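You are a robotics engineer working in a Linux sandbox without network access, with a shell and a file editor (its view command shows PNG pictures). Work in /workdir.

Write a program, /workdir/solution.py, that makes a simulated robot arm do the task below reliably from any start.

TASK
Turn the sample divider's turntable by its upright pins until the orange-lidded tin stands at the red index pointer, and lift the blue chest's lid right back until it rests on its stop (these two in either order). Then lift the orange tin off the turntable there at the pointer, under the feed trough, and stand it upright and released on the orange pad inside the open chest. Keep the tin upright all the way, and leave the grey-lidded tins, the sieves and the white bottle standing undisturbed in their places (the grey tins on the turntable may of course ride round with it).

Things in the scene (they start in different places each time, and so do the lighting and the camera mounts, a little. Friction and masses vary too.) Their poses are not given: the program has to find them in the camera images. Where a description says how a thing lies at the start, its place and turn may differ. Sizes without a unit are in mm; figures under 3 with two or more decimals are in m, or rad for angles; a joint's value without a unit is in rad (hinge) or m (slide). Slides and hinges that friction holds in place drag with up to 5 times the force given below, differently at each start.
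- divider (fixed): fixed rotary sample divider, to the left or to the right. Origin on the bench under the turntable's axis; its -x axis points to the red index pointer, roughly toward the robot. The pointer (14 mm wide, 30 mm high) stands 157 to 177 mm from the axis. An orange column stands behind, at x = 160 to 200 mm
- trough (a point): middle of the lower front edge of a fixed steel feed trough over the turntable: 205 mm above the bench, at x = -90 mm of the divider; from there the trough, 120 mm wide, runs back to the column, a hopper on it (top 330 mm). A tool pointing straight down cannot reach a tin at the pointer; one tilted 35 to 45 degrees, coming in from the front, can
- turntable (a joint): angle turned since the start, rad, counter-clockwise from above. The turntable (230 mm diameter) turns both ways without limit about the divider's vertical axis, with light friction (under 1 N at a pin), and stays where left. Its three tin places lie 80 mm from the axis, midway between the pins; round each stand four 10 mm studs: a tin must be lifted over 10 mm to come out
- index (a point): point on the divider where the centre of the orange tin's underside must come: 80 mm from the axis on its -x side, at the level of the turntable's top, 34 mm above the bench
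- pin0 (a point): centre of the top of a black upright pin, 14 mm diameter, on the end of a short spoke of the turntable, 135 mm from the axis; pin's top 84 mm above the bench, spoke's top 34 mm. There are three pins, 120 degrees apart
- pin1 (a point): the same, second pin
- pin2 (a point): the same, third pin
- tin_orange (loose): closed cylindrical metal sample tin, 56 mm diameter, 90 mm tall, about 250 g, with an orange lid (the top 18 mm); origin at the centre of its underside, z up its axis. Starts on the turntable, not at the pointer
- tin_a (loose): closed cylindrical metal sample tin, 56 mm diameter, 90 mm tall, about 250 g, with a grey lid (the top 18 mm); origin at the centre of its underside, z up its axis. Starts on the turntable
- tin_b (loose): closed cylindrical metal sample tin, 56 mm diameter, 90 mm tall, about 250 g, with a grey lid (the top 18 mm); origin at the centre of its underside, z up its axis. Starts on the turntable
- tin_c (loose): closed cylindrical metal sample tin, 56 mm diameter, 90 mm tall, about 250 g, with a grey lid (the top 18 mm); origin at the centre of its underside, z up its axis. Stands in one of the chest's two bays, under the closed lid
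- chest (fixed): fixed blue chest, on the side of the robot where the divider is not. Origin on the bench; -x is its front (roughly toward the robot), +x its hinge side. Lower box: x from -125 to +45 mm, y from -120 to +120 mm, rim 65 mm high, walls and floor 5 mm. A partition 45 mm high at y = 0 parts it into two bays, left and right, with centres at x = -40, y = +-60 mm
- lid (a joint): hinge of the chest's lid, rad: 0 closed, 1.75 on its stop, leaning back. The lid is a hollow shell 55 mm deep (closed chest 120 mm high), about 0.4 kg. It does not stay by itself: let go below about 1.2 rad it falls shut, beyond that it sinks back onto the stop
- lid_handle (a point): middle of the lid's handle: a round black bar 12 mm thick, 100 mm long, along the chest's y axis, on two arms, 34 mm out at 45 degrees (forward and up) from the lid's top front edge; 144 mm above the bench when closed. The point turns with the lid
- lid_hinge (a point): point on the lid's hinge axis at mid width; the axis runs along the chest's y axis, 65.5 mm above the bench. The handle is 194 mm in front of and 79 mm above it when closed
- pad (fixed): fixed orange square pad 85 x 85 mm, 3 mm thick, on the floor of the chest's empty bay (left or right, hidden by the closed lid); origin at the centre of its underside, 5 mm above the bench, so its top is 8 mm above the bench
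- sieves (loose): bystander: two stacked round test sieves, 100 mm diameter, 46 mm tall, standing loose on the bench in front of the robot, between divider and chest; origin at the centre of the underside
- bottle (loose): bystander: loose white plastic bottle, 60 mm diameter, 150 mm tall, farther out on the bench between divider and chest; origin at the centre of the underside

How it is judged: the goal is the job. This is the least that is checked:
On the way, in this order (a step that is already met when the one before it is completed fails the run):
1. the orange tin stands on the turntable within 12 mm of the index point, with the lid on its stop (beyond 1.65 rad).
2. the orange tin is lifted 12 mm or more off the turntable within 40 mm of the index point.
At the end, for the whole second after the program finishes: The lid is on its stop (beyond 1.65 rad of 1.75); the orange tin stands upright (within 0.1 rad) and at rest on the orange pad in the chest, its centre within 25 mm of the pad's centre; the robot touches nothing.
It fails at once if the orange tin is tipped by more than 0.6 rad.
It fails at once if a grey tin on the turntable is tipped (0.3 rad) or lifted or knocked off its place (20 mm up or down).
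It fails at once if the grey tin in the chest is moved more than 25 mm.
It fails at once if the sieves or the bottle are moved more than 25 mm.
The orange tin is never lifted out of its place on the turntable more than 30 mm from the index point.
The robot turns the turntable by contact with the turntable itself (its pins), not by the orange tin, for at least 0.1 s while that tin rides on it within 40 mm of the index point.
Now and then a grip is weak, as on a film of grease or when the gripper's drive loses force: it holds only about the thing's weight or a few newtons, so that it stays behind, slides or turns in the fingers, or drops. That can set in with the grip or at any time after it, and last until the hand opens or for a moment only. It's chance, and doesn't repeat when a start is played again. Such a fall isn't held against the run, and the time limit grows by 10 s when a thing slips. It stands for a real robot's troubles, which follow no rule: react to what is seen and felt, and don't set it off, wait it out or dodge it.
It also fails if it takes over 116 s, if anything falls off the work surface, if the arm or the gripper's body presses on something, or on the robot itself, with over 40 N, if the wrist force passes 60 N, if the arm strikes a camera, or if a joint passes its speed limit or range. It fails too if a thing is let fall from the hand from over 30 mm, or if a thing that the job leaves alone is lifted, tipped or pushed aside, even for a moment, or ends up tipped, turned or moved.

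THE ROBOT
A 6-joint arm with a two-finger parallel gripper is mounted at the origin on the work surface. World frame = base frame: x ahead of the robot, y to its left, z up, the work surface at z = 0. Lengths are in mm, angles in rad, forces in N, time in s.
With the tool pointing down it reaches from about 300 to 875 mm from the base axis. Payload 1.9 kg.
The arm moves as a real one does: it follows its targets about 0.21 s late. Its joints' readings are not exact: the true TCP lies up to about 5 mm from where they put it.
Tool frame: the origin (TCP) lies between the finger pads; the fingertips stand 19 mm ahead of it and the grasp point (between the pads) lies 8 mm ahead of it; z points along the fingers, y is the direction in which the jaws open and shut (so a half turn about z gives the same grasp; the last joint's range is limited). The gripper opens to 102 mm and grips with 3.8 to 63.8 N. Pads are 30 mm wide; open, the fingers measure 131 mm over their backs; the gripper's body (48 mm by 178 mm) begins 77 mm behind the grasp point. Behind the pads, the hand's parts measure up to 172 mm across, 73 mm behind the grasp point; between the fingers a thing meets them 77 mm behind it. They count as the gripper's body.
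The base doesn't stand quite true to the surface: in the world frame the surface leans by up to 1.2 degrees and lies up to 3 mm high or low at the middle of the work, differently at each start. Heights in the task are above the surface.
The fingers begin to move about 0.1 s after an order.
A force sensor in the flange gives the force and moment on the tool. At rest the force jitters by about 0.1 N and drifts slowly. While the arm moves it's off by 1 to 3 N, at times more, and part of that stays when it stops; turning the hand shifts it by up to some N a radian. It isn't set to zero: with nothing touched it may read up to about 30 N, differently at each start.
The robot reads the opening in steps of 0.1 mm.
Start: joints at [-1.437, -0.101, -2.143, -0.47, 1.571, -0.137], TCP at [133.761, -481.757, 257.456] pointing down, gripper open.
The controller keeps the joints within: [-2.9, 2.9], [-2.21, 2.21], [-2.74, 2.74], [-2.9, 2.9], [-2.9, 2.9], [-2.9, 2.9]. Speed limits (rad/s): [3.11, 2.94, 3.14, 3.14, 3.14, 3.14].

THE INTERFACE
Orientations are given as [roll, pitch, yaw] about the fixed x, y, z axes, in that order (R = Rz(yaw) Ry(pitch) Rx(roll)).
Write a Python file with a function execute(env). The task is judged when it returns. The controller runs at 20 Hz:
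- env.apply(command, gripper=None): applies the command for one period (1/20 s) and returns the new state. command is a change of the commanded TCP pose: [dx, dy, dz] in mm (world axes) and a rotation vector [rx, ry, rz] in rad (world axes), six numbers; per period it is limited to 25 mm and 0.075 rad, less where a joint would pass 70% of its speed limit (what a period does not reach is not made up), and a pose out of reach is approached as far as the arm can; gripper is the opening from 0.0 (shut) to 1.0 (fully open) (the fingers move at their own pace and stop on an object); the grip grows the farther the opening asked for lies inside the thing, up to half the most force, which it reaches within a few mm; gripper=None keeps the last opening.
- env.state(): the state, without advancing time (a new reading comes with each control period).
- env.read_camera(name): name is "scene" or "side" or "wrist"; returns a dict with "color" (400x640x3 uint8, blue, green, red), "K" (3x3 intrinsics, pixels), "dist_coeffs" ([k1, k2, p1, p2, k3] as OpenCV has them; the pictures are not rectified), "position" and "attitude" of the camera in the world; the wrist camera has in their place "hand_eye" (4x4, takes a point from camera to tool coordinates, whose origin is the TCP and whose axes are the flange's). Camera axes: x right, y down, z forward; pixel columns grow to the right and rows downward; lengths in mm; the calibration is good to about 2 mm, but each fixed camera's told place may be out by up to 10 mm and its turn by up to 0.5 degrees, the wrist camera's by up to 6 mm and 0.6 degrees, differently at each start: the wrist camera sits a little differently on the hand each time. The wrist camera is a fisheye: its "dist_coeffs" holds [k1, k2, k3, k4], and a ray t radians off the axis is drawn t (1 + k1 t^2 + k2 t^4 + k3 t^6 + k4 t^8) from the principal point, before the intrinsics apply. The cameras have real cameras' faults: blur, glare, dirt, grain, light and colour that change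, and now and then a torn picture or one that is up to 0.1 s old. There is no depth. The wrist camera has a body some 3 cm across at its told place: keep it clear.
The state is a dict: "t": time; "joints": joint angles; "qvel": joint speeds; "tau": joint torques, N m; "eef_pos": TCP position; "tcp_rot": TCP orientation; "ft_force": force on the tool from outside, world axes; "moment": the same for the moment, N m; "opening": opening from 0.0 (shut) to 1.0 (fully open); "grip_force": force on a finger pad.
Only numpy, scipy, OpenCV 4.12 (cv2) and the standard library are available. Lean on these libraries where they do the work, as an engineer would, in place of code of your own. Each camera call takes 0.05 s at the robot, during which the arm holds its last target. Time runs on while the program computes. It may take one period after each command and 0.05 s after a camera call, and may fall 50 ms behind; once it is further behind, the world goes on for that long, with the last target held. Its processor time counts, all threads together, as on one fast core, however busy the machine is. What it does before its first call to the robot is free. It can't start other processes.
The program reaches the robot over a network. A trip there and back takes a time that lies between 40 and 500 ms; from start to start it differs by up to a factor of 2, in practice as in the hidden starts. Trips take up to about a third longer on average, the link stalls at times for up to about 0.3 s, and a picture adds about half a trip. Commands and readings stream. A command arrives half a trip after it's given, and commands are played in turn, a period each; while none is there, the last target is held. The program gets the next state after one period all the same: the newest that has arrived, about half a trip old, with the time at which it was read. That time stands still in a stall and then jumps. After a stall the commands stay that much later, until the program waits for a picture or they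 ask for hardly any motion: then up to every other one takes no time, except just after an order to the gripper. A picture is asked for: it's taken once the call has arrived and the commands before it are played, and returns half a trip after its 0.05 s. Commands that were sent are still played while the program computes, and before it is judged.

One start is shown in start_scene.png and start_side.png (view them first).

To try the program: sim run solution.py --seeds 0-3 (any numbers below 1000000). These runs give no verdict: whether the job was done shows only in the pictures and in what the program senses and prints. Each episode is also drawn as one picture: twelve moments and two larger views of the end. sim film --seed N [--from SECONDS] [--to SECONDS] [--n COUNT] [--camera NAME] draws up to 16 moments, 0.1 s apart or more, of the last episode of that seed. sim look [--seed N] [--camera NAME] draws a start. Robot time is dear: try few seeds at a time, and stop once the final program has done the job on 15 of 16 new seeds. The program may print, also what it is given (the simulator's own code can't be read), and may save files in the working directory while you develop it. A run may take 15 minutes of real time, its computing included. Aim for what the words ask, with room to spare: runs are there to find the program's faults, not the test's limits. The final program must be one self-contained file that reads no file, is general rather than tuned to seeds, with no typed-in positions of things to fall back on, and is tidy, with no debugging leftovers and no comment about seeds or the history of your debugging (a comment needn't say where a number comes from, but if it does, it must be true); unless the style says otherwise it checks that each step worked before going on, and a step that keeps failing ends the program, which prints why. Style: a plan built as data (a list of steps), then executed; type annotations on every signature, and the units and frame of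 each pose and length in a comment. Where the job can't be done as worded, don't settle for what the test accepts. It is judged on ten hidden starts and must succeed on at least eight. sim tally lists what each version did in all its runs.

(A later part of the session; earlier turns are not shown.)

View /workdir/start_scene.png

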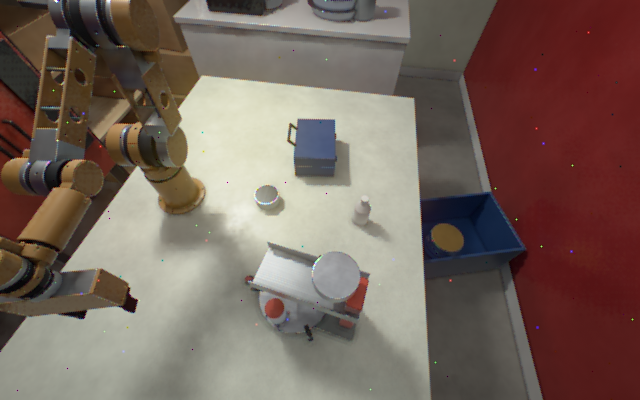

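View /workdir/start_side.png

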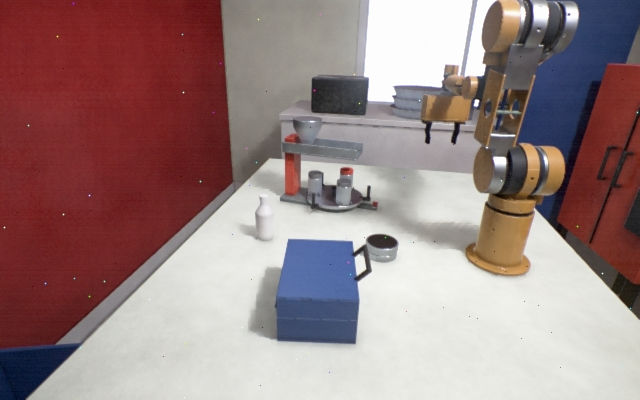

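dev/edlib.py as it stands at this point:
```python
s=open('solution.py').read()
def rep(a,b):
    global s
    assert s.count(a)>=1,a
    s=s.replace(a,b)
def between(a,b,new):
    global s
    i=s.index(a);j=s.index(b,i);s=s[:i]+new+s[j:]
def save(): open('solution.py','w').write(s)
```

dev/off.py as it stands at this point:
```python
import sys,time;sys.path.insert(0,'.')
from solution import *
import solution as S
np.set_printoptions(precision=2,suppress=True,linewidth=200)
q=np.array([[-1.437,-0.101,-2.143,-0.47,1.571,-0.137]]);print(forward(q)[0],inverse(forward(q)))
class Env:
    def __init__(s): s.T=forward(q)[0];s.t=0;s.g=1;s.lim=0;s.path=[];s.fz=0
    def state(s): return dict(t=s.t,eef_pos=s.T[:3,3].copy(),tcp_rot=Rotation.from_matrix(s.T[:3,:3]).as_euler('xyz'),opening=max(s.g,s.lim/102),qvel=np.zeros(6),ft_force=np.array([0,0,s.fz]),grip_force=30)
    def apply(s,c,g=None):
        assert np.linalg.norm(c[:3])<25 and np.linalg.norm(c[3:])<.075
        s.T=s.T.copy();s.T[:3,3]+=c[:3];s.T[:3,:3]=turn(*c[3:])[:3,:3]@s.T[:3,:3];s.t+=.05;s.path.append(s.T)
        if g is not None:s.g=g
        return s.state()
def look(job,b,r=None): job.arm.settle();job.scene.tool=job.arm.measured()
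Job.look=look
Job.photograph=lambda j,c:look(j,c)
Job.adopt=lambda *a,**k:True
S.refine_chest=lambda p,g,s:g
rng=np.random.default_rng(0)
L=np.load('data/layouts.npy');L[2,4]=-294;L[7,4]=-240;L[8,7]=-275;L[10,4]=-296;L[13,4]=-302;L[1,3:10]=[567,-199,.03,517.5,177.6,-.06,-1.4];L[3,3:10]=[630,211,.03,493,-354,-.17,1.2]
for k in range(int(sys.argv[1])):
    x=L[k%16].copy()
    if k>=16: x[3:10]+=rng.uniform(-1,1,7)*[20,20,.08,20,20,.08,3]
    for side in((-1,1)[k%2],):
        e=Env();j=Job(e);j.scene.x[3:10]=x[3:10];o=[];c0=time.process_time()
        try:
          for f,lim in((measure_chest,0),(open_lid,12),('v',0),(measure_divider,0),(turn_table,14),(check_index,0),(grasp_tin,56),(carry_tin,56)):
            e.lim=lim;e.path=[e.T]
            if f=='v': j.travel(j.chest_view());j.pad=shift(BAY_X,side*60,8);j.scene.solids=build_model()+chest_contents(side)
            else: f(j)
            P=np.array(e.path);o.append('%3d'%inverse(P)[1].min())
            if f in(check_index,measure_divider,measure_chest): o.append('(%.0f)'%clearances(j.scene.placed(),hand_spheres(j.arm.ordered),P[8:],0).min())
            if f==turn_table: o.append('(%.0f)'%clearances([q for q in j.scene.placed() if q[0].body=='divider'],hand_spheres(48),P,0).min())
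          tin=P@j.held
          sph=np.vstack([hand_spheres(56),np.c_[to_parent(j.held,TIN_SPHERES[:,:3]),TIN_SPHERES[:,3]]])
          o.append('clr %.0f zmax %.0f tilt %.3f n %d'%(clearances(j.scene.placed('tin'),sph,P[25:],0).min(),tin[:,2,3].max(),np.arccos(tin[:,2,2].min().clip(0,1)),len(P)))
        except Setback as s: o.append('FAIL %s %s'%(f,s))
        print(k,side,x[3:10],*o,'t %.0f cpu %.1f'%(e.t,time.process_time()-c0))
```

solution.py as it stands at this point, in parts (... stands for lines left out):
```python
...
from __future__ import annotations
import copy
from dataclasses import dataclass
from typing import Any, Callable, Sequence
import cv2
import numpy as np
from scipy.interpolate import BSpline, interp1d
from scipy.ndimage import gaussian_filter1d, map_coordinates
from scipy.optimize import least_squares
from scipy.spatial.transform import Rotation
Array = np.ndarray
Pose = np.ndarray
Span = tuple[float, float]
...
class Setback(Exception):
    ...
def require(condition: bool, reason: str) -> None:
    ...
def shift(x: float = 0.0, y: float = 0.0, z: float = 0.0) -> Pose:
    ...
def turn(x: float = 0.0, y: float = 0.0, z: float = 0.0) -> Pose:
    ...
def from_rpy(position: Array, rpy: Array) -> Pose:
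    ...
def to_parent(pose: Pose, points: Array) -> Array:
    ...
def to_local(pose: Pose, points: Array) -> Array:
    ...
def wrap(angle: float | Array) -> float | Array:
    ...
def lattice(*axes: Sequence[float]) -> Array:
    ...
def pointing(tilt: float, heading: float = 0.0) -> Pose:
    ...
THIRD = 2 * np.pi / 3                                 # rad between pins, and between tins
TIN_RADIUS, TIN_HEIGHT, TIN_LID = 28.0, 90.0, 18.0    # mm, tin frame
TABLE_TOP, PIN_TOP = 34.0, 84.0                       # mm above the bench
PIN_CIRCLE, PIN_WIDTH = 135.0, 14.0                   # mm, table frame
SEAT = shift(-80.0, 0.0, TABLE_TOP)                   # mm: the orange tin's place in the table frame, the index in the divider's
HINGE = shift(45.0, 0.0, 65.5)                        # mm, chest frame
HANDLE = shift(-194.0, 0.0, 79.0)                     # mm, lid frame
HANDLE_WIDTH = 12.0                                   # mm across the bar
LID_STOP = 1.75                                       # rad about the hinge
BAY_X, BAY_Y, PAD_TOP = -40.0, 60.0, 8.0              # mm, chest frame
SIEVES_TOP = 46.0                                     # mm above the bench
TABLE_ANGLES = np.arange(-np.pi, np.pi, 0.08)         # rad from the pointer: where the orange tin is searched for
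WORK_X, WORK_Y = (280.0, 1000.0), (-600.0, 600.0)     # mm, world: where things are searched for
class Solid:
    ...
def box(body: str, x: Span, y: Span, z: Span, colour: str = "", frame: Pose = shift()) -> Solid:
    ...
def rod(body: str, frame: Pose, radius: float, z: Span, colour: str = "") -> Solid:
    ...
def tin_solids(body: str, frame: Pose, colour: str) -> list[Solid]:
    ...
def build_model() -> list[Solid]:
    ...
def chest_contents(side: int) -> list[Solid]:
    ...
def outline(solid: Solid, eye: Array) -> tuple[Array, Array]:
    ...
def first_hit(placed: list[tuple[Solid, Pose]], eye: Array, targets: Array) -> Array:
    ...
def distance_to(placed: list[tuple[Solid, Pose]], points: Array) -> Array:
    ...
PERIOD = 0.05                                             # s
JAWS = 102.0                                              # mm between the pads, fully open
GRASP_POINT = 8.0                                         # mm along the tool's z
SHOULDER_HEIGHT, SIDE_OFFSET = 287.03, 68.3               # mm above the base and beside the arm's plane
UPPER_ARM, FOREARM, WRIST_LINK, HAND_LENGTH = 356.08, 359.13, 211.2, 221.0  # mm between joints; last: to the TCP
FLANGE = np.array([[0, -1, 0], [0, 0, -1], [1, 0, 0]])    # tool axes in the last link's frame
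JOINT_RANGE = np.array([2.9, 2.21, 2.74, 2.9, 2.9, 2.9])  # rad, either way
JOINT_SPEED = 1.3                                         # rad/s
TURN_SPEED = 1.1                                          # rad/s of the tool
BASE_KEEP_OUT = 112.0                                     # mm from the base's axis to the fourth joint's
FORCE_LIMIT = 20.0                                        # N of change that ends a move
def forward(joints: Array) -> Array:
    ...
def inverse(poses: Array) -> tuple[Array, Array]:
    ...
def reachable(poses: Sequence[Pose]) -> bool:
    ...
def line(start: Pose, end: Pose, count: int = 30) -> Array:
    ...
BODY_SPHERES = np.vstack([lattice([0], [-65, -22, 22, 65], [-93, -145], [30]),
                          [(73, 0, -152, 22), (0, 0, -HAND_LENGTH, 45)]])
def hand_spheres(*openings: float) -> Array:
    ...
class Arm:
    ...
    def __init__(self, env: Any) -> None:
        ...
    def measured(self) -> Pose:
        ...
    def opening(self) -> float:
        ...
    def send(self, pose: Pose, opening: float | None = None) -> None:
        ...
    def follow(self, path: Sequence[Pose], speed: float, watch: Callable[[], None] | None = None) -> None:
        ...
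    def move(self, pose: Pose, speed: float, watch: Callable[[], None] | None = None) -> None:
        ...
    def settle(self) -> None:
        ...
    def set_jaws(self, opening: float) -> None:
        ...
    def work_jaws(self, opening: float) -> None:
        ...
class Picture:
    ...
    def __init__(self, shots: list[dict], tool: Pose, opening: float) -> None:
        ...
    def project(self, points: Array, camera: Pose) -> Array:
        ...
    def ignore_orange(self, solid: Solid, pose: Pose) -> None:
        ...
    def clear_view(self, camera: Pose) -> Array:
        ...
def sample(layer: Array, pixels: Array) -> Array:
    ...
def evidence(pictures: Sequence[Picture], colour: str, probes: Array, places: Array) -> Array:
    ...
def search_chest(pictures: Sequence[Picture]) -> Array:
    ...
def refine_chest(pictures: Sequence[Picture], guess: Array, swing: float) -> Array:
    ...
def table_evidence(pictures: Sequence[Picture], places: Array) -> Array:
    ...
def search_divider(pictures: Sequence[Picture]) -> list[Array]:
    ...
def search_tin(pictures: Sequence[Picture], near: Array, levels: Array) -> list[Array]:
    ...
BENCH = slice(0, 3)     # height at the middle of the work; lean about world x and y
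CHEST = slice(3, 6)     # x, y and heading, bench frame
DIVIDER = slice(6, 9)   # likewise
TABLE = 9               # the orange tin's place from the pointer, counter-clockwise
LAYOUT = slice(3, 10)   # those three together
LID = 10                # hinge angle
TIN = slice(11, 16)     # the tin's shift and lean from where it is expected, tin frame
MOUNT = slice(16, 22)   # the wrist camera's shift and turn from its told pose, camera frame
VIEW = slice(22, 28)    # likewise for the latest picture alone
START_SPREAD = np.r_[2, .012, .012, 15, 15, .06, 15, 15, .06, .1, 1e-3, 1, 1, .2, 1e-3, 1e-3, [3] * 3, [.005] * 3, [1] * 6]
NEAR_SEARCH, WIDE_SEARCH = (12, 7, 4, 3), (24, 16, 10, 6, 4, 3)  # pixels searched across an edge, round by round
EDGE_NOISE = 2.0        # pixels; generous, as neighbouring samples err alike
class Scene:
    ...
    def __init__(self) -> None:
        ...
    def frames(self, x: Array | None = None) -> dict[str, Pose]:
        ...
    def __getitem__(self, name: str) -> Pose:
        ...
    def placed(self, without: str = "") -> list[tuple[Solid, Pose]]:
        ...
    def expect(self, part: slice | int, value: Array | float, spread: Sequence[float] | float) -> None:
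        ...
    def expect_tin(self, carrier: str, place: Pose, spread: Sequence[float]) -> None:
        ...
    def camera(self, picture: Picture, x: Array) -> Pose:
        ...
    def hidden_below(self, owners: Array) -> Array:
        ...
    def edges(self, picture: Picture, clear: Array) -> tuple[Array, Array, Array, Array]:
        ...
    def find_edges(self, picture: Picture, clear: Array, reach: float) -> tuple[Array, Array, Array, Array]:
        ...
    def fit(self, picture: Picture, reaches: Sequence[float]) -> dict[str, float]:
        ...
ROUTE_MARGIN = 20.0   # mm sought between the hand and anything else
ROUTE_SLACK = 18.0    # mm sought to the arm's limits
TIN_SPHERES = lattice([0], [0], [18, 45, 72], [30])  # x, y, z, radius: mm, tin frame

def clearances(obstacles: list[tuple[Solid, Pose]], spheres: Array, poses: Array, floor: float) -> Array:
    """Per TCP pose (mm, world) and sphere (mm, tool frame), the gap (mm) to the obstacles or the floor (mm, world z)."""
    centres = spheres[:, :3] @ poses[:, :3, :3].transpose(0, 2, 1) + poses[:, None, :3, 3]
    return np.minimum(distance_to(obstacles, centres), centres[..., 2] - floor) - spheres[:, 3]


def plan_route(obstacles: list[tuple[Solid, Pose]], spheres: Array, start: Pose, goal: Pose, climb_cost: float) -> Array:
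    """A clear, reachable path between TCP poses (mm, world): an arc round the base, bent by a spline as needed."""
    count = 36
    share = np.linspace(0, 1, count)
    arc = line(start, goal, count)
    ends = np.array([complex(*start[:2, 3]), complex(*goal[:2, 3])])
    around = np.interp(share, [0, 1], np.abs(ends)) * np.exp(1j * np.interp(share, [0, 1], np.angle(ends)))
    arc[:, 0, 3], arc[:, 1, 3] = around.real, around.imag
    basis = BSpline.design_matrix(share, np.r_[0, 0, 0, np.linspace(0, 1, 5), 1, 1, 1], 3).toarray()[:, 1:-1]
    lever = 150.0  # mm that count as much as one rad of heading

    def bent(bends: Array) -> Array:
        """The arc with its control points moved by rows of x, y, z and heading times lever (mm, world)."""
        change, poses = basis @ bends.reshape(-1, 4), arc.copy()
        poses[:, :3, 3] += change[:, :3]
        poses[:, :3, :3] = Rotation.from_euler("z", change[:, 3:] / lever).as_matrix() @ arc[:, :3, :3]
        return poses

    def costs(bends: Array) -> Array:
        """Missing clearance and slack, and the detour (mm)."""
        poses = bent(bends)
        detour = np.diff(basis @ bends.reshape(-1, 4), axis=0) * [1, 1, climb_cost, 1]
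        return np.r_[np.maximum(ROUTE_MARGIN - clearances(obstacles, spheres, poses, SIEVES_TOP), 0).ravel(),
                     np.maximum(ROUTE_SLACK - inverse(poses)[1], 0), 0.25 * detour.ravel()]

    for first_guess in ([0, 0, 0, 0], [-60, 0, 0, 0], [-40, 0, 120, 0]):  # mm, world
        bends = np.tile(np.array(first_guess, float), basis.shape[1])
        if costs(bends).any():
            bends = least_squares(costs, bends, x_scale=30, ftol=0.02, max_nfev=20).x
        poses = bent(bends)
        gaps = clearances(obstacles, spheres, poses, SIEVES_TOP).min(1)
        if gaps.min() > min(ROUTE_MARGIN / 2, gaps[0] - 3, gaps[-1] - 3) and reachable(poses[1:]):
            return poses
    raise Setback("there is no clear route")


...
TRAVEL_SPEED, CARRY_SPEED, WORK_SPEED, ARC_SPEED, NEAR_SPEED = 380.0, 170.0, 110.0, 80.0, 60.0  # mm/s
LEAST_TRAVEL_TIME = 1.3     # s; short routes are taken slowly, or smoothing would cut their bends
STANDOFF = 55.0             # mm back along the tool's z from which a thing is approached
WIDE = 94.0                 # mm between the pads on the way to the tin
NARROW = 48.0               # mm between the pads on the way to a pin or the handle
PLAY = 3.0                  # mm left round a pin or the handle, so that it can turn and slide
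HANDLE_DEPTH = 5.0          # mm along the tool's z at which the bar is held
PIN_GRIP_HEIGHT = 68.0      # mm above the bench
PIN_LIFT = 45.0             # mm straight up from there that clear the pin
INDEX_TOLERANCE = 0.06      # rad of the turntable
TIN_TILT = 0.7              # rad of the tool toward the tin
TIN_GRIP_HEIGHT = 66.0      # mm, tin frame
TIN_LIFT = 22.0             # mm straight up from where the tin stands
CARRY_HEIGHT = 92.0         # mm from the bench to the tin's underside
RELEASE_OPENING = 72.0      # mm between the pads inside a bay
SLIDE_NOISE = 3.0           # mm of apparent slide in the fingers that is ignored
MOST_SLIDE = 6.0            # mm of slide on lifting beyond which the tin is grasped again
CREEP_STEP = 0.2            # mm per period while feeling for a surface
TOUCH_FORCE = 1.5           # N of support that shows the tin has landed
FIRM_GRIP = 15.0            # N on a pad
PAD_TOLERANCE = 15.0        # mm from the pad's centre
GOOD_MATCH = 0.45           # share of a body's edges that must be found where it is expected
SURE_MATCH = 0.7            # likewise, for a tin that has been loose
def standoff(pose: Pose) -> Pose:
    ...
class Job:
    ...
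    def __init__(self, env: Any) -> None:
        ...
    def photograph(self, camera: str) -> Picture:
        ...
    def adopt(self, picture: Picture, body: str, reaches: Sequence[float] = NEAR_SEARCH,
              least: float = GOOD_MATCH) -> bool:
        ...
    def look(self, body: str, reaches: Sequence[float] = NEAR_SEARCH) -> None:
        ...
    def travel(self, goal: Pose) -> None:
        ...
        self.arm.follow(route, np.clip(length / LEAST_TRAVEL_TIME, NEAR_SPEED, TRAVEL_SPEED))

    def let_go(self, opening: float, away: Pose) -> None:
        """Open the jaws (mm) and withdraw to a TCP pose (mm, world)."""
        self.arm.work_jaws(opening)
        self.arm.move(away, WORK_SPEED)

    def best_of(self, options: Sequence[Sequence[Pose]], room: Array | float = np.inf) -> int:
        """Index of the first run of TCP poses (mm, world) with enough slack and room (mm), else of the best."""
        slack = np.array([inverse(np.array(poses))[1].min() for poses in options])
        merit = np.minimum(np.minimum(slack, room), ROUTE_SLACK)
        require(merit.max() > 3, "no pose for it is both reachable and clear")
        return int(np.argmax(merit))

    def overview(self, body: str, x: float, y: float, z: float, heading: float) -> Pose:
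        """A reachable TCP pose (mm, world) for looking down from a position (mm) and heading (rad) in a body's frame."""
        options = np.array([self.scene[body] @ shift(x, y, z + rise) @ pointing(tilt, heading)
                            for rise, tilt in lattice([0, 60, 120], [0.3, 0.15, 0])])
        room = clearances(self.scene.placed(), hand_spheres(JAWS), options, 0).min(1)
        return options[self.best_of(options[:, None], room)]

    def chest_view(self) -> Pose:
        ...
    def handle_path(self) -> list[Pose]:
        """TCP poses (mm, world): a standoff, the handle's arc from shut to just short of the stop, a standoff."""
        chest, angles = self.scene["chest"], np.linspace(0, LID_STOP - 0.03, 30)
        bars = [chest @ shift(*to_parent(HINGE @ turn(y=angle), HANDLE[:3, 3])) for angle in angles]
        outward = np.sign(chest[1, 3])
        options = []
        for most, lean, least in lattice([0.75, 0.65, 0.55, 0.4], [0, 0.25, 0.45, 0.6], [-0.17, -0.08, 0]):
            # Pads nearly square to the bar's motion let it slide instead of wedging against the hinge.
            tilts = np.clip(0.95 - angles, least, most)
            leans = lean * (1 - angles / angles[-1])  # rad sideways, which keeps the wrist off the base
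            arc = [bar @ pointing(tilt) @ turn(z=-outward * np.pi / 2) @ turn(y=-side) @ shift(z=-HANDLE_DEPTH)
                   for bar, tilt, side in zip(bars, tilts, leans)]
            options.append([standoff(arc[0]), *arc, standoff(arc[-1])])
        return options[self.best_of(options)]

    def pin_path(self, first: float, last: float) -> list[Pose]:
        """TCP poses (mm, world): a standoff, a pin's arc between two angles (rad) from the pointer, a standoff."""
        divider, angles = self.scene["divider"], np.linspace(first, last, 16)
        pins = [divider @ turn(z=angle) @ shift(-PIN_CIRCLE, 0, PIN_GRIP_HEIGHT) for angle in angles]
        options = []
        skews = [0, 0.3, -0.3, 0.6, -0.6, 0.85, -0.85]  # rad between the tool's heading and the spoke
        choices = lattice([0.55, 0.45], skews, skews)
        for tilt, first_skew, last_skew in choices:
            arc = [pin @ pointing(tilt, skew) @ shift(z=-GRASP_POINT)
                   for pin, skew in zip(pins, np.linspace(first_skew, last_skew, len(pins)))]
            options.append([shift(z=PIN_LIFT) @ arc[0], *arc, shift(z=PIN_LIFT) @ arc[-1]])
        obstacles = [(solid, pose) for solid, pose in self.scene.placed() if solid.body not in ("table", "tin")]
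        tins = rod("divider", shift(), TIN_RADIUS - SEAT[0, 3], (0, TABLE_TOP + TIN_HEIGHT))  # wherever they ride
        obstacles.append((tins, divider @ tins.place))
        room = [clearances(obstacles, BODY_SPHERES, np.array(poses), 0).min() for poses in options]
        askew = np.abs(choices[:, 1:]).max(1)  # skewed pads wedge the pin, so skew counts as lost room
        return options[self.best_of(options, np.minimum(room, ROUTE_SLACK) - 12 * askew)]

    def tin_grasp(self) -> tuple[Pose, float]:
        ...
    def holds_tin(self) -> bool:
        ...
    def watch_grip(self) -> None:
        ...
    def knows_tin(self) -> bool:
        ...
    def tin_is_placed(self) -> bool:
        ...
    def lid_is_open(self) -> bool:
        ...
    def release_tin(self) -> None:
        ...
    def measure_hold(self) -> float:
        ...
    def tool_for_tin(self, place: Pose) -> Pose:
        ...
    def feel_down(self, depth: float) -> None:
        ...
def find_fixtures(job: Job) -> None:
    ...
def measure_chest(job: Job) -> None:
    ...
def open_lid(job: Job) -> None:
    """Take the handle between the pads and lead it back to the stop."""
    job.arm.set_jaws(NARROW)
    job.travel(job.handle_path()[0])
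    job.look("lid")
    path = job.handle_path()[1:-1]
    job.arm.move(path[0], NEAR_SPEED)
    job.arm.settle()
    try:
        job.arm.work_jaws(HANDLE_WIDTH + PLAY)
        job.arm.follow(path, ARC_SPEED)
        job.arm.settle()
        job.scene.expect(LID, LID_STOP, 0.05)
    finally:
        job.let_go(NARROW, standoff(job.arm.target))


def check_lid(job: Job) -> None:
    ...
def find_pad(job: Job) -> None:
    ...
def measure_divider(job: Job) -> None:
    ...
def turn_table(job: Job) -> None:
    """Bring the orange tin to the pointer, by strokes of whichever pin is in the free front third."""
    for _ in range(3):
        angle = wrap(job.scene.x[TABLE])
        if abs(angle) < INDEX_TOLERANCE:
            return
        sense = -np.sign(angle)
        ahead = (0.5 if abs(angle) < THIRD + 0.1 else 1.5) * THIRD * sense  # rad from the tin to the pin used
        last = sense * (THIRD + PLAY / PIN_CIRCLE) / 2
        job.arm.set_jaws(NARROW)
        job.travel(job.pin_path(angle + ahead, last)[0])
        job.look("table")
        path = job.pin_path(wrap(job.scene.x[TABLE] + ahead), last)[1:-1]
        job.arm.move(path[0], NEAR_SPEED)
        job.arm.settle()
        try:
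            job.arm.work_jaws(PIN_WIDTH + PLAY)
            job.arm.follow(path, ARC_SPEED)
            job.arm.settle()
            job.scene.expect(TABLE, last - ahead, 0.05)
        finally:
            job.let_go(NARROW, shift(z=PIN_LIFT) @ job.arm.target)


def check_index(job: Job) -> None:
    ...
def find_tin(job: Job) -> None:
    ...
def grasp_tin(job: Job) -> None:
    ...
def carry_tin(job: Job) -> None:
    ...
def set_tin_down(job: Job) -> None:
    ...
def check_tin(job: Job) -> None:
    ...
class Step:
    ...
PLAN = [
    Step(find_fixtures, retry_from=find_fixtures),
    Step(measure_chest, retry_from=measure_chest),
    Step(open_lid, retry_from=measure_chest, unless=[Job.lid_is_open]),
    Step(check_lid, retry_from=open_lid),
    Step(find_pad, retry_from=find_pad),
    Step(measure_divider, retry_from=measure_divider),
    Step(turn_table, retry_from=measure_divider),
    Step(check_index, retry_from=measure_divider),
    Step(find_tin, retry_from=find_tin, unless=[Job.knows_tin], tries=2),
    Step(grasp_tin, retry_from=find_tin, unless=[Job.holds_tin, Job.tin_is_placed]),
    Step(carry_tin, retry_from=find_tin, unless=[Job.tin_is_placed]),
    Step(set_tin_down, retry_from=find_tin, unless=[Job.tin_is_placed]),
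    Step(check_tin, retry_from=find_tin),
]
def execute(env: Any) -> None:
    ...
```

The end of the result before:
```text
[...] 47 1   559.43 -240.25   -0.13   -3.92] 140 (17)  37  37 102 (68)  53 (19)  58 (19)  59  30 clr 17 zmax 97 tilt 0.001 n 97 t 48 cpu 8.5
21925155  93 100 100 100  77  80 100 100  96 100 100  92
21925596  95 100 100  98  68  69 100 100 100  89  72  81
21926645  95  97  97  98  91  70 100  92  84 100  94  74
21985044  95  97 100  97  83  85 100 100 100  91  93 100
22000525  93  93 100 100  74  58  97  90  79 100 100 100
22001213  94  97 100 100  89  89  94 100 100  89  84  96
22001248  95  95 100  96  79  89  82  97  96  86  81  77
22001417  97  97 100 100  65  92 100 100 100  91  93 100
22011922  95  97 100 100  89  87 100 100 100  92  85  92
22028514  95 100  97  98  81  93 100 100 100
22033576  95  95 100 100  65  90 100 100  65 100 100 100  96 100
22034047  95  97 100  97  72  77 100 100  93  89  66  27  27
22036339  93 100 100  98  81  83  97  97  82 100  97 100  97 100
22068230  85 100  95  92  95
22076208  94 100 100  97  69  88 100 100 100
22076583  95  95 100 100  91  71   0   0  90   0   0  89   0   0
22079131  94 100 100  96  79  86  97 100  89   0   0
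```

```bash
cd /workdir; python3 - <<'E'
import sys;sys.path.insert(0,'dev')
from edlib import *
between('    def best_of','    def overview','')
rep('self.best_of(','best_of(')
rep('''def plan_route(''','''def merits(options: Sequence[Sequence[Pose]], room: Array | float) -> Array:
    """Per run of TCP poses (mm, world), the lesser of its slack and its room (mm), counted up to what is sought."""
    slack = np.array([inverse(np.array(poses))[1].min() for poses in options])
    return np.minimum(np.minimum(slack, room), ROUTE_SLACK)


def best_of(options: Sequence[Sequence[Pose]], room: Array | float = np.inf) -> int:
    """Index of the first run of TCP poses (mm, world) with enough slack and room (mm), else of the best."""
    merit = merits(options, room)
    require(merit.max() > 3, "no pose for it is both reachable and clear")
    return int(np.argmax(merit))


def plan_route(''')
rep('''    def pin_path(self, first: float, last: float) -> list[Pose]:
        """TCP poses (mm, world): a standoff, a pin's arc between two angles (rad) from the pointer, a standoff."""''','''    def pin_paths(self, first: float, last: float) -> tuple[list[list[Pose]], Array]:
        """Ways to lead a pin between two angles (rad) from the pointer, and the room (mm) that each leaves.

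        A way is a list of TCP poses (mm, world): a standoff, the arc, a standoff.
        """''')
rep('''        return options[best_of(options, np.minimum(room, ROUTE_SLACK) - 12 * askew)]
''','''        return options, np.minimum(room, ROUTE_SLACK) - 12 * askew

    def pin_path(self, first: float, last: float) -> list[Pose]:
        """The best of those ways."""
        options, room = self.pin_paths(first, last)
        return options[best_of(options, room)]

    def choose_stroke(self) -> tuple[float, float]:
        """The longest comfortable stroke: its pin's angle from the tin, and from the pointer at the end (rad)."""
        angle = wrap(self.scene.x[TABLE])
        inner = np.sign(self.scene["divider"][1, 3])  # the sign of pin angles on the side toward the chest
        strokes = []
        for ahead, limit in lattice(np.array([0.5, 1.5, 2.5]) * THIRD, [1.1, 0.35]):
            first = wrap(angle + ahead)
            last = inner * np.clip(inner * (first - angle), -1.1, limit)
            gain = round((first - last) * np.sign(angle), 3)  # rad that it brings the tin nearer
            if -2.0 < inner * first < 1.2 and min(abs(angle), 0.3) - 0.01 < gain < abs(angle) + 0.01:
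                strokes.append((-gain, abs(first), ahead, first, last))
        require(bool(strokes), "no pin is within reach")
        tried = {}
        for _, _, ahead, first, last in sorted(set(strokes)):
            tried[ahead, last] = merits(*self.pin_paths(first, last)).max()
            if tried[ahead, last] > COMFORT:
                break
        return max(tried, key=tried.get)
''')
between('    """Bring the orange tin to the pointer','        job.arm.move(path[0]','''    """Bring the orange tin to the pointer by leading pins round between the pads."""
    for _ in range(4):
        if abs(wrap(job.scene.x[TABLE])) < INDEX_TOLERANCE:
            return
        ahead, last = job.choose_stroke()
        beyond = -np.sign(wrap(job.scene.x[TABLE])) * PLAY / 2 / PIN_CIRCLE  # rad by which the pin trails the hand
        job.arm.set_jaws(NARROW)
        job.travel(job.pin_path(wrap(job.scene.x[TABLE] + ahead), last + beyond)[0])
        job.look("table")
        path = job.pin_path(wrap(job.scene.x[TABLE] + ahead), last + beyond)[1:-1]
''')
rep('job.scene.expect(TABLE, last - ahead, 0.05)','job.scene.expect(TABLE, wrap(last - ahead), 0.05)')
rep('INDEX_TOLERANCE =','COMFORT = 10.0              # mm of slack and room below which a shorter stroke is preferred\nINDEX_TOLERANCE =')
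save()
s=open('/workdir/dev/off.py').read()
s=s.replace("rng=np","""_cs=Job.choose_stroke
def cs(j):
    r=_cs(j);o.append('[%.1f>%.1f]'%(wrap(j.scene.x[TABLE]+r[0]),r[1]));return r
Job.choose_stroke=cs
rng=np""").replace("[20,20,.08,20,20,.08,3]","[20,20,.08,20,20,.08,0];x[9]*=(-1 if k//16%2 else 1) if k<64 else rng.uniform(-3,3)").replace("for k in range(int(sys.argv[1]))","for k in range(int(sys.argv[2]),int(sys.argv[1]),4)").replace("default_rng(0)","default_rng(int(sys.argv[2]))")
open('/workdir/dev/off.py','w').write(s)
E
for i in 0 1 2 3; do OMP_NUM_THREADS=1 python3 dev/off.py 80 $i | tail -n +5 | cut -c1-5,30- > /tmp/o$i.txt & done; wait; sort -n /tmp/o[0-3].txt | cut -c1-150
```

```text
0 -1   524.21 -247.56    0.04   -1.11] 121 (19)  34  51  35 (68) [-0.1>1.0]  18 (20)  36 (18)  36  20 clr 13 zmax 98 tilt 0.016 n 101 t 39 cpu 4.4
1 1 [ 517.5   177.6    -0.06   -1.4 ]  97 (66)  60  68  32 (68) [-0.4>0.3] [-1.7>-1.0]   6 (13)  30 (19)  30  14 clr 13 zmax 96 tilt 0.015 n 102 t 47 
2 -1   571.82  172.61   -0.16    0.98] 129 (66)  25  26  59 (68) [-0.1>-1.0]  29 (25)  79 (18)  79  39 clr 12 zmax 121 tilt 0.017 n 120 t 39 cpu 2.8
3 1 [ 493.   -354.     -0.17    1.2 ] 151 (19)  37  37  64 (68) [0.2>-1.0]  41 (24)  52 (19)  63  17 clr 17 zmax 99 tilt 0.003 n 109 t 39 cpu 4.2
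4 -1   525.82 -238.     -0.08   -1.11]  66 (19)  32  66  58 (46) [-0.1>1.0]  15 (25)  28 (19)  28  17 clr 15 zmax 99 tilt 0.014 n 85 t 38 cpu 4.1
5 1 [ 563.17  117.24   -0.04    0.63]  95 (66)  52  68  86 (68) [-0.4>-1.0]  24 (19)  43 (19)  43  18 clr 17 zmax 96 tilt 0.002 n 70 t 36 cpu 5.0
6 -1   594.31 -171.32   -0.09   -1.27]  84 (19)  29  59  84 (68) [-0.2>1.0]  55 (24)  69 (18)  69  48 clr 18 zmax 96 tilt 0.001 n 69 t 37 cpu 3.1
7 1 [ 558.02  204.48    0.1    -1.3 ] 145 (66)  20  20 100 (68) [-0.3>1.0]  39 (22)  36 (18)  63  28 clr 18 zmax 96 tilt 0.001 n 80 t 37 cpu 3.2
8 -1   562.33 -275.      0.14    0.7 ] 125 (17)  30  48  59 (68) [-0.3>-1.0]  40 (25)  69 (18)  96  65 clr 11 zmax 98 tilt 0.016 n 100 t 38 cpu 3.9
9 1 [ 439.16  321.23   -0.17    1.17]  66 (66)  20  66  18 (65) [0.1>-1.0]  17 (19)  68 (18)  68  17 clr 14 zmax 138 tilt 0.007 n 105 t 38 cpu 6.3
10 -14  566.21  236.14   -0.14    1.11] 126 (66)  26 108  59 (65) [0.1>-1.0]  37 (25) 102 (18) 102  28 clr 16 zmax 120 tilt 0.002 n 108 t 38 cpu 3.8
11 1   593.   -203.6    -0.12   -1.38] 198 (18)  20  20 135 (68) [-0.3>1.0]  66 (24)  77 (18)  77  55 clr 17 zmax 121 tilt 0.001 n 109 t 40 cpu 3.7
12 -19  476.31 -297.94    0.18   -0.97] 114 (19)  28  69  32 (67) [0.1>1.0]  19 (21)  54 (18)  54  19 clr 10 zmax 96 tilt 0.017 n 123 t 40 cpu 4.6
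13 1   471.63  328.12   -0.18    1.09] 167 (66)  39  39  41 (63) [0.0>-1.0]  19 (25)  96 (18)  96  28 clr 9 zmax 96 tilt 0.016 n 121 t 39 cpu 3.7
14 -1   517.   -266.53   -0.02   -1.46] 165 (18)  21  21  41 (68) [-0.4>1.0]  17 (25)  36 (18)  36  21 clr 11 zmax 99 tilt 0.016 n 103 t 40 cpu 4.2
15 1   542.82 -225.35   -0.06   -1.34] 137 (19)  43  43  70 (68) [-0.3>1.0]  18 (25)  38 (19)  38  31 clr 10 zmax 126 tilt 0.016 n 113 t 40 cpu 4.4
16 -1   504.87 -235.02    0.11    1.11] 131 (18)  44  52  46 (68) [0.1>-1.0]  14 (17)  17 (19)  37  10 clr 10 zmax 101 tilt 0.011 n 100 t 39 cpu 6.2
17 1   535.45  170.07   -0.07    1.4 ]  84 (66)  27  69  45 (68) [0.4>-1.0]  11 (19)  42 (19)  42  17 clr 12 zmax 96 tilt 0.015 n 96 t 38 cpu 4.2
18 -15  555.49  176.61   -0.12   -0.98] 131 (66)  33  33  52 (68) [0.1>1.0]  18 (24)  26 (19)  64  17 clr 15 zmax 99 tilt 0.002 n 99 t 37 cpu 4.2
19 1   496.29 -370.23   -0.18   -1.2 ] 127 (18)  21  21  74 (68) [-0.2>1.0]  42 (25)  76 (18)  76  18 clr 17 zmax 97 tilt 0.001 n 109 t 39 cpu 4.5
20 -1   538.45 -257.89   -0.02    1.11]  62 (19)  17  62  60 (63) [0.1>-1.0]  28 (24)  43 (19)  51  17 clr 17 zmax 99 tilt 0.010 n 85 t 38 cpu 3.9
21 1   573.31  118.77   -0.07   -0.63]  83 (66)  24  68  83 (68) [0.4>1.0]  18 (24)  27 (18)  56  21 clr 18 zmax 96 tilt 0.001 n 69 t 35 cpu 5.7
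22 -16  596.8  -185.32   -0.1     1.27]  64 (27)  24  64  64 (68) [0.2>-1.0]  69 (24)  75 (19)  75  54 clr 18 zmax 96 tilt 0.000 n 69 t 37 cpu 2.8
23 1   553.67  205.15    0.09    1.3 ] 122 (66)  18  32  93 (68) [0.3>-1.0]  18 (24)  60 (18)  60  24 clr 18 zmax 97 tilt 0.001 n 78 t 37 cpu 3.5
24 -1   563.99 -283.01    0.13   -0.7 ] 128 (19)  29  42  64 (68) [0.3>1.0]  63 (20) 101 (18) 101  76 clr 12 zmax 103 tilt 0.016 n 99 t 38 cpu 5.6
25 1   435.28  309.36   -0.21   -1.17]  56 (67)  40  56  49 (61) [-0.1>0.3] [-1.7>-1.0]  15 (19)  62 (18)  62  17 clr 16 zmax 115 tilt 0.010 n 108 t 4
26 -11  573.54  231.81   -0.19   -1.11] 135 (66)  47 120  58 (50) [-0.1>1.0]  45 (24)  63 (18) 111  62 clr 11 zmax 120 tilt 0.017 n 123 t 39 cpu 3.5
27 1   598.94 -195.75   -0.15    1.38] 210 (19)  35  35 150 (62) [0.3>-1.0]  76 (20)  80 (19)  80  62 clr 17 zmax 121 tilt 0.001 n 109 t 40 cpu 4.6
28 -12  480.92 -302.59    0.26    0.97] 105 (19)  20  77  34 (65) [-0.1>-1.0]  15 (24)  21 (19)  79  30 clr 9 zmax 97 tilt 0.016 n 123 t 40 cpu 7.1
29 1   490.1   337.11   -0.18   -1.09] 170 (66)  23  23  58 (65) [-0.0>1.0]  33 (24)  33 (18) 115  46 clr 9 zmax 96 tilt 0.016 n 121 t 39 cpu 4.9
30 -15  509.72 -249.56   -0.02    1.46] 167 (19)  45  45  33 (68) [0.4>-1.0]  16 (18)  20 (19)  20  17 clr 11 zmax 102 tilt 0.016 n 102 t 40 cpu 5.5
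31 1   558.49 -221.94   -0.06    1.34] 153 (18)  29  29  86 (68) [0.3>-1.0]  46 (21)  50 (19)  51  46 clr 11 zmax 126 tilt 0.016 n 112 t 40 cpu 5.3
32 -1   519.77 -262.15    0.08   -1.11] 127 (18)  39  41  27 (68) [-0.1>1.0]  17 (20)  43 (18)  43  22 clr 12 zmax 100 tilt 0.016 n 102 t 39 cpu 6.9
33 1   502.13  182.54   -0.02   -1.4 ]  78 (66)  37  78  28 (68) [-0.4>1.0] FAIL <function turn_table at 0x7f44378a4900> no pose for it is both reacha
34 -15  587.19  179.8    -0.1     0.98] 121 (66)  31  31  84 (68) [-0.1>-1.0]  48 (25)  91 (18)  91  38 clr 17 zmax 97 tilt 0.001 n 99 t 38 cpu 5.4
35 1   476.63 -347.58   -0.1     1.2 ] 140 (18)  22  22  36 (68) [0.2>-1.0]  21 (24)  35 (18)  50  16 clr 14 zmax 105 tilt 0.014 n 116 t 40 cpu 6.3
36 -11  543.18 -243.69   -0.06   -1.11]  51 (18)  51  51  51 (41) [-0.1>1.0]  24 (25)  46 (19)  46  17 clr 18 zmax 99 tilt 0.005 n 82 t 38 cpu 4.4
37 1   561.54   99.73   -0.02    0.63] 118 (66)  28  48  95 (68) [-0.4>-1.0]  21 (19)  34 (19)  34  18 clr 17 zmax 96 tilt 0.002 n 70 t 36 cpu 5.0
38 -15  608.79 -173.79   -0.02   -1.27]  80 (22)  25  62  80 (68) [-0.2>1.0]  66 (25)  84 (18)  84  57 clr 18 zmax 97 tilt 0.001 n 70 t 37 cpu 4.6
39 1   566.9   193.23    0.15   -1.3 ] 158 (66)  40  45 123 (68) [-0.3>1.0]  44 (22)  41 (18)  62  35 clr 18 zmax 96 tilt 0.001 n 78 t 37 cpu 4.9
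40 -12  577.95 -285.91    0.16    0.7 ] 127 (18)  32  46  74 (68) [-0.3>-1.0]  58 (25)  88 (18) 120  88 clr 11 zmax 100 tilt 0.016 n 99 t 38 cpu 4.8
41 1   439.54  321.66   -0.13    1.17]  81 (66)  51  81  20 (66) [0.1>-1.0]  17 (19)  62 (18)  62  17 clr 14 zmax 138 tilt 0.007 n 107 t 38 cpu 6.9
42 -17  559.77  237.06   -0.18    1.11] 140 (66)  42 100  46 (68) [0.1>-1.0]  29 (25) 102 (18) 102  62 clr 10 zmax 119 tilt 0.017 n 123 t 39 cpu 5.0
43 1   603.35 -188.46   -0.18   -1.38] 208 (17)  37  37 163 (61) [-0.3>1.0]  78 (24)  81 (18)  83  66 clr 16 zmax 120 tilt 0.002 n 107 t 40 cpu 5.3
44 -15  491.37 -315.6     0.16   -0.97] 137 (19)  52  57  51 (67) [0.1>1.0]  33 (25)  73 (18)  73  41 clr 9 zmax 96 tilt 0.016 n 123 t 40 cpu 4.1
45 1   459.29  340.22   -0.23    1.09] 179 (66)  33  33  35 (58) [0.0>-1.0]  19 (25) 107 (18) 107  17 clr 10 zmax 96 tilt 0.016 n 124 t 39 cpu 3.7
46 -1   532.91 -253.13   -0.04   -1.46] 152 (18)  37  37  58 (68) [-0.4>1.0]  18 (25)  42 (19)  42  33 clr 11 zmax 101 tilt 0.016 n 100 t 39 cpu 5.9
47 1   550.76 -233.67    0.     -1.34] 137 (18)  18  18  66 (68) [-0.3>1.0]  22 (25)  51 (19)  51  39 clr 10 zmax 119 tilt 0.016 n 116 t 40 cpu 4.6
48 -17  506.29 -251.37   -0.01    1.11] 130 (19)  44  53  27 (68) [0.1>-1.0]  14 (18)  18 (19)  18  17 clr 12 zmax 100 tilt 0.016 n 102 t 39 cpu 5.0
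49 1   516.38  168.56   -0.14    1.4 ] 109 (66)  26  62  52 (68) [0.4>-1.0]  10 (18)  30 (19)  30  17 clr 15 zmax 142 tilt 0.014 n 101 t 39 cpu 6.2
50 -11  559.66  159.48   -0.21   -0.98] 125 (66)  26  26  40 (68) [0.1>1.0]  18 (21)  26 (19)  68  31 clr 11 zmax 126 tilt 0.017 n 115 t 38 cpu 5.0
51 1   480.87 -366.79   -0.13   -1.2 ] 150 (19)  35  35  50 (68) [-0.2>1.0]  25 (25)  66 (18)  66  17 clr 16 zmax 102 tilt 0.009 n 112 t 40 cpu 5.8
52 -14  513.8  -220.32   -0.1     1.11]  58 (19)  18  58  51 (59) [0.1>-1.0]  13 (16)  15 (17)  17  14 clr 11 zmax 113 tilt 0.009 n 85 t 38 cpu 5.5
53 1   551.77  122.81    0.01   -0.63]  91 (66)  35  62  85 (68) [0.4>1.0]  11 (23)  18 (19)  30  18 clr 16 zmax 95 tilt 0.004 n 69 t 35 cpu 4.7
54 -19  578.29 -173.3    -0.09    1.27]  60 (20)  20  60  60 (68) [0.2>-1.0]  47 (23)  54 (19)  54  32 clr 18 zmax 96 tilt 0.000 n 67 t 37 cpu 3.7
55 1   572.05  191.24    0.17    1.3 ] 135 (66)  19  20 130 (68) [0.3>-1.0]  36 (24)  64 (18)  64  42 clr 18 zmax 96 tilt 0.001 n 74 t 37 cpu 3.7
56 -13  580.52 -275.      0.13   -0.7 ] 136 (19)  39  39  78 (68) [0.3>1.0]  76 (20) 111 (18) 111  77 clr 11 zmax 96 tilt 0.016 n 101 t 38 cpu 5.7
57 1   436.06  324.81   -0.25   -1.17]  65 (66)  40  65  53 (60) [-0.1>0.3] [-1.7>-1.0]  22 (20)  83 (18)  83  17 clr 13 zmax 101 tilt 0.009 n 110 t 4
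58 -18  569.19  240.84   -0.13   -1.11] 121 (66)  24 117  63 (57) [-0.1>1.0]  46 (24)  62 (18) 107  59 clr 9 zmax 120 tilt 0.017 n 120 t 39 cpu 3.7
59 1   604.6  -221.44   -0.14    1.38] 211 (17)  32  32 151 (68) [0.3>-1.0]  90 (20)  94 (19)  94  70 clr 16 zmax 121 tilt 0.001 n 113 t 40 cpu 5.0
60 -19  486.62 -298.04    0.19    0.97] 142 (19)  47  47  40 (66) [-0.1>-1.0]  15 (24)  18 (18)  62  21 clr 10 zmax 97 tilt 0.016 n 124 t 40 cpu 5.7
61 1   478.04  317.95   -0.14   -1.09] 181 (66)  33  33  44 (64) [-0.0>1.0]  18 (24)  18 (18)  86  33 clr 11 zmax 96 tilt 0.017 n 121 t 39 cpu 3.4
62 -19  498.68 -274.69    0.05    1.46] 157 (19)  29  29  55 (68) [0.4>-1.0]  16 (19)  21 (19)  31  19 clr 11 zmax 100 tilt 0.016 n 105 t 40 cpu 5.2
63 1   527.89 -233.48   -0.06    1.34] 117 (19)  24  24  56 (68) [0.3>-1.0]  21 (21)  27 (19)  28  21 clr 10 zmax 126 tilt 0.016 n 112 t 40 cpu 3.7
64 -19  541.49 -262.96    0.08   -3.11] 118 (19)  31  50  47 (68) [0.0>1.1] [-1.0>1.0]  28 (19)  63 (18)  63  45 clr 13 zmax 100 tilt 0.016 n 101 t 50
65 1   504.08  172.61   -0.09    2.7 ] 123 (66)  49  56  49 (68) [-0.4>-1.1] [1.0>-1.0] FAIL <function turn_table at 0x7f44378a4900> no pose for it is
66 -18  584.92  157.02   -0.23   -0.32] 111 (66)  36  36  59 (68) [0.7>1.0]  27 (28)  49 (19)  91  53 clr 12 zmax 125 tilt 0.016 n 117 t 37 cpu 3.6
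67 1   494.8  -345.76   -0.24   -0.95] 177 (18)  20  20  77 (68) [0.1>1.0]  39 (25)  55 (19)  55  18 clr 17 zmax 97 tilt 0.002 n 109 t 39 cpu 5.0
68 -19  544.11 -252.05   -0.     -2.15]  51 (18)  51  51  51 (43) [-1.1>1.0]  45 (24)  54 (18)  54  17 clr 17 zmax 97 tilt 0.008 n 86 t 40 cpu 3.7
69 1   560.01  101.48   -0.02    0.85]  98 (66)  55  63  92 (68) [-0.2>-1.0]  19 (19)  33 (19)  33  17 clr 17 zmax 96 tilt 0.002 n 70 t 36 cpu 4.2
70 -12  588.95 -170.38   -0.16    2.22]  72 (19)  35  71  72 (68) [1.2>-1.0]  59 (17)  64 (19)  64  50 clr 18 zmax 96 tilt 0.000 n 66 t 39 cpu 6.9
71 1   558.94  206.67    0.05    2.92] 147 (66)  20  20  89 (68) [-0.2>-1.1] [1.0>-1.0]  39 (18)  67 (18)  67  36 clr 11 zmax 102 tilt 0.015 n 102 t 4
72 -19  579.28 -284.35    0.14    1.82] 119 (19)  19  19  77 (68) [0.8>-1.0]  76 (17)  89 (18) 118  88 clr 11 zmax 99 tilt 0.016 n 98 t 40 cpu 5.2
73 1   444.44  333.64   -0.2    -2.13]  79 (66)  47  79  24 (65) [-1.1>0.3] [-1.7>-1.0]  24 (17)  86 (18)  86  17 clr 14 zmax 136 tilt 0.007 n 107 t 4
74 -16  557.63  252.53   -0.06   -1.93] 134 (66)  39 109  66 (55) [-0.9>1.0]  52 (16)  56 (19)  97  22 clr 16 zmax 119 tilt 0.002 n 109 t 40 cpu 5.6
75 1   588.75 -222.82   -0.11   -2.  ] 197 (18)  44  44 128 (68) [-1.0>1.0]  76 (24)  80 (19)  80  53 clr 16 zmax 120 tilt 0.001 n 111 t 41 cpu 4.4
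76 -11  457.44 -289.17    0.11   -0.07] 106 (19)  20  79  22 (68) [1.0>1.0]  18 (16)  18 (19)  18  16 clr 14 zmax 104 tilt 0.009 n 116 t 39 cpu 7.7
77 1   454.56  318.44   -0.14   -2.44] 186 (66)  43  43  28 (61) [-1.4>1.0]  10 (16)  10 (18)  71  18 clr 10 zmax 96 tilt 0.016 n 123 t 42 cpu 6.0
78 -17  504.39 -268.26    0.01   -3.21] 182 (19)  23  23  25 (68) [-0.1>-1.1] [1.0>-1.0]  16 (16)  18 (19)  28  19 clr 11 zmax 101 tilt 0.015 n 104 t 
79 1   538.54 -231.4    -0.08    3.26] 127 (18)  33  46  71 (68) [0.1>1.1] [-1.0>1.0]  23 (19)  36 (19)  36  32 clr 11 zmax 126 tilt 0.017 n 114 t 51
```

```bash
cd /workdir; python3 - <<'E'
import sys;sys.path.insert(0,'dev')
from edlib import *
between('        for ahead, limit in lattice(np.array([0.5','        require(bool(strokes)','''        for ahead, outer_end, inner_end in lattice(np.array([0.5, 1.5, 2.5]) * THIRD, [-1.1, -2.45], [1.1, 0.35]):
            first = wrap(angle + ahead)
            last = inner * np.clip(inner * (first - angle), outer_end, inner_end)
            gain = round((first - last) * np.sign(angle), 3)  # rad that it brings the tin nearer
            if -2.6 < inner * first < 1.2 and min(abs(angle), 0.3) - 0.01 < gain < abs(angle) + 0.01:
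                strokes.append((-gain, max(abs(first), abs(last)), ahead, first, last))
''')
rep('lattice([0.55, 0.45], skews, skews)','lattice([0.55, 0.45, 0.7], skews, skews)')
save()
s=open('/workdir/dev/off.py').read()
s=s.replace("    for side in((","    if k>=80: x[6:8]*=rng.uniform(515,545)/np.hypot(*x[6:8]);x[9]=rng.choice([-1,1])*rng.uniform(.6,1.5)\n    for side in((")
open('/workdir/dev/off.py','w').write(s)
E
for i in 0 1 2 3; do OMP_NUM_THREADS=1 python3 dev/off.py 104 $i | tail -n +5 | cut -c1-5,30- > /tmp/o$i.txt & done; wait; sort -n /tmp/o[0-3].txt | grep -e FAIL -e '\] \[' -e '>-\?2' -e '\[-\?2\..>' -e '\[-\?1\.[3-9]>' | cut -c1-190; cat /tmp/o[0-3].txt | wc -l
```

```text
1 1 [ 517.5   177.6    -0.06   -1.4 ]  97 (66)  60  68  32 (68) [-2.4>-1.0]  18 (16)  30 (19)  30  14 clr 13 zmax 96 tilt 0.015 n 102 t 40 cpu 11.8
25 1   435.28  309.36   -0.21   -1.17]  56 (67)  40  56  49 (61) [-2.2>-1.0]  40 (16)  62 (18)  62  17 clr 16 zmax 115 tilt 0.010 n 108 t 40 cpu 10.9
33 1   502.13  182.54   -0.02   -1.4 ]  78 (66)  37  78  28 (68) [-2.4>-1.0]  27 (16)  25 (19)  25  17 clr 15 zmax 141 tilt 0.014 n 101 t 40 cpu 12.5
57 1   436.06  324.81   -0.25   -1.17]  65 (66)  40  65  53 (60) [-2.2>-1.0]  26 (16)  83 (18)  83  17 clr 13 zmax 101 tilt 0.009 n 110 t 40 cpu 11.4
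64 -19  541.49 -262.96    0.08   -3.11] 118 (19)  31  50  47 (68) [0.0>2.5] [0.4>1.0]  28 (18)  63 (18)  63  45 clr 13 zmax 100 tilt 0.016 n 101 t 50 cpu 10.3
65 1   504.08  172.61   -0.09    2.7 ] 123 (66)  49  56  49 (68) [-0.4>-2.5] [-0.4>-1.0]  18 (18)  19 (19)  19  14 clr 15 zmax 142 tilt 0.014 n 107 t 49 cpu 12.3
71 1   558.94  206.67    0.05    2.92] 147 (66)  20  20  89 (68) [-0.2>-2.5] [-0.4>-1.0]  40 (17)  67 (18)  67  36 clr 11 zmax 102 tilt 0.015 n 102 t 48 cpu 8.0
73 1   444.44  333.64   -0.2    -2.13]  79 (66)  47  79  24 (65) [-1.1>0.3] [-1.7>-1.0]  24 (17)  86 (18)  86  17 clr 14 zmax 136 tilt 0.007 n 107 t 49 cpu 11.4
77 1   454.56  318.44   -0.14   -2.44] 186 (66)  43  43  28 (61) [-1.4>1.0]  10 (16)  10 (18)  71  18 clr 10 zmax 96 tilt 0.016 n 123 t 42 cpu 7.1
78 -17  504.39 -268.26    0.01   -3.21] 182 (19)  23  23  25 (68) [2.0>-1.0]  16 (17)  18 (19)  28  19 clr 11 zmax 101 tilt 0.015 n 104 t 44 cpu 7.9
79 1   538.54 -231.4    -0.08    3.26] 127 (18)  33  46  71 (68) [0.1>2.5] [0.4>1.0]  23 (17)  36 (19)  36  32 clr 11 zmax 126 tilt 0.017 n 114 t 50 cpu 10.1
80 -17  467.45 -234.04    0.03   -1.4 ] 123 (18)  34  35  27 (66) [1.7>2.5] [0.4>1.0]  18 (16)  74 (17)  63   9 clr 4 zmax 102 tilt 0.017 n 119 t 49 cpu 11.7
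82 -12  510.04  138.09   -0.2     1.34] 156 (66)  39  43  40 (67) [-1.8>-2.5] [-0.4>-1.0]  19 (17)  18 (19)  18  13 clr 13 zmax 144 tilt 0.011 n 124 t 48 cpu 16.5
83 1   448.59 -299.9    -0.12    1.03] 160 (19)  30  30  42 (68) [2.1>1.0]  17 (16)  17 (19)  17  16 clr 16 zmax 118 tilt 0.009 n 119 t 41 cpu 12.7
84 -1   481.73 -214.65   -0.03   -1.34]  55 (19)  23  55  44 (69) [1.8>2.5] [0.4>1.0]  23 (14)  45 (17)  42  10 clr 5 zmax 111 tilt 0.017 n 120 t 49 cpu 9.6
85 1   525.6   113.79    0.04   -1.14]  87 (66)  43  74  73 (68) [-2.2>-1.0]   6 (13)  18 (19)  18  13 clr 16 zmax 141 tilt 0.014 n 104 t 40 cpu 9.4
86 -12  513.07 -139.81   -0.01    1.24]  92 (17)  20  55  41 (68) [2.3>1.0]  41 (14)  11 (17)  11  13 clr 8 zmax 115 tilt 0.015 n 99 t 40 cpu 10.8
87 1   492.36  187.05    0.11   -1.24] 146 (66)  24  24  48 (68) [-2.3>-1.0]  45 (17)  12 (19)  12   7 clr 14 zmax 98 tilt 0.014 n 115 t 41 cpu 11.7
88 -12  488.79 -234.89    0.19    1.34] 137 (18)  39  39  25 (61) [2.4>1.0]  20 (17)  38 (19)  38  17 clr 14 zmax 125 tilt 0.005 n 94 t 40 cpu 11.5
90 -1   486.53  191.16   -0.07   -1.34] 111 (66)  80 111  39 (69) [-2.4>-1.0]  18 (16)  21 (19)  21  17 clr 14 zmax 143 tilt 0.009 n 123 t 41 cpu 9.5
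91 1   495.36 -165.62   -0.15    0.85] 195 (19)  39  39  53 (68) [1.9>1.0]  51 (15) FAIL <function check_index at 0x7f185a48c900> no pose for it is both reachable and clear t 30 cpu 8.1
93 1   429.71  293.95   -0.13   -0.95] 187 (66)  38  38  52 (58) [-2.0>-1.0]  27 (16)  34 (18)  34  17 clr 14 zmax 140 tilt 0.008 n 120 t 40 cpu 12.6
94 -13  470.42 -242.18   -0.04   -1.13] 150 (18)  27  27  40 (68) [2.0>2.5] [0.4>1.0]  19 (17)  59 (17)  54  12 clr 3 zmax 113 tilt 0.018 n 118 t 49 cpu 11.6
96 -15  472.38 -224.69    0.12    1.39] 129 (18)  41  41  20 (64) [2.4>1.0]  18 (16)  24 (19)  24  17 clr 15 zmax 141 tilt 0.013 n 99 t 41 cpu 12.3
98 -14  516.09  145.91   -0.17   -1.48] 134 (66)  27  27  47 (67) [-2.5>-1.0]  19 (17)  24 (19)  24  17 clr 15 zmax 141 tilt 0.011 n 116 t 41 cpu 12.1
100 -09  489.53 -236.7    -0.02    1.43]  50 (17)  44  50  47 (69) [2.5>1.0]  21 (17)  13 (19)  13  15 clr 15 zmax 139 tilt 0.013 n 101 t 41 cpu 12.0
101 19  519.74  102.77   -0.06    1.47] 103 (66)  48  52  49 (68) [-1.7>-2.5] [-0.4>-1.0]  19 (14)  14 (19)  14  10 clr 12 zmax 145 tilt 0.013 n 106 t 47 cpu 14.8
102 -12  515.24 -145.29   -0.01    1.04]  73 (16)  18  70  43 (68) [2.1>1.0]  43 (16)  16 (17)  16  15 clr 9 zmax 113 tilt 0.015 n 95 t 40 cpu 10.2
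103 11  507.44  178.62    0.13   -1.05] 166 (66)  36  36  67 (68) [-2.1>-1.0]  13 (15)  20 (19)  20  15 clr 16 zmax 141 tilt 0.011 n 108 t 41 cpu 9.8
104
```

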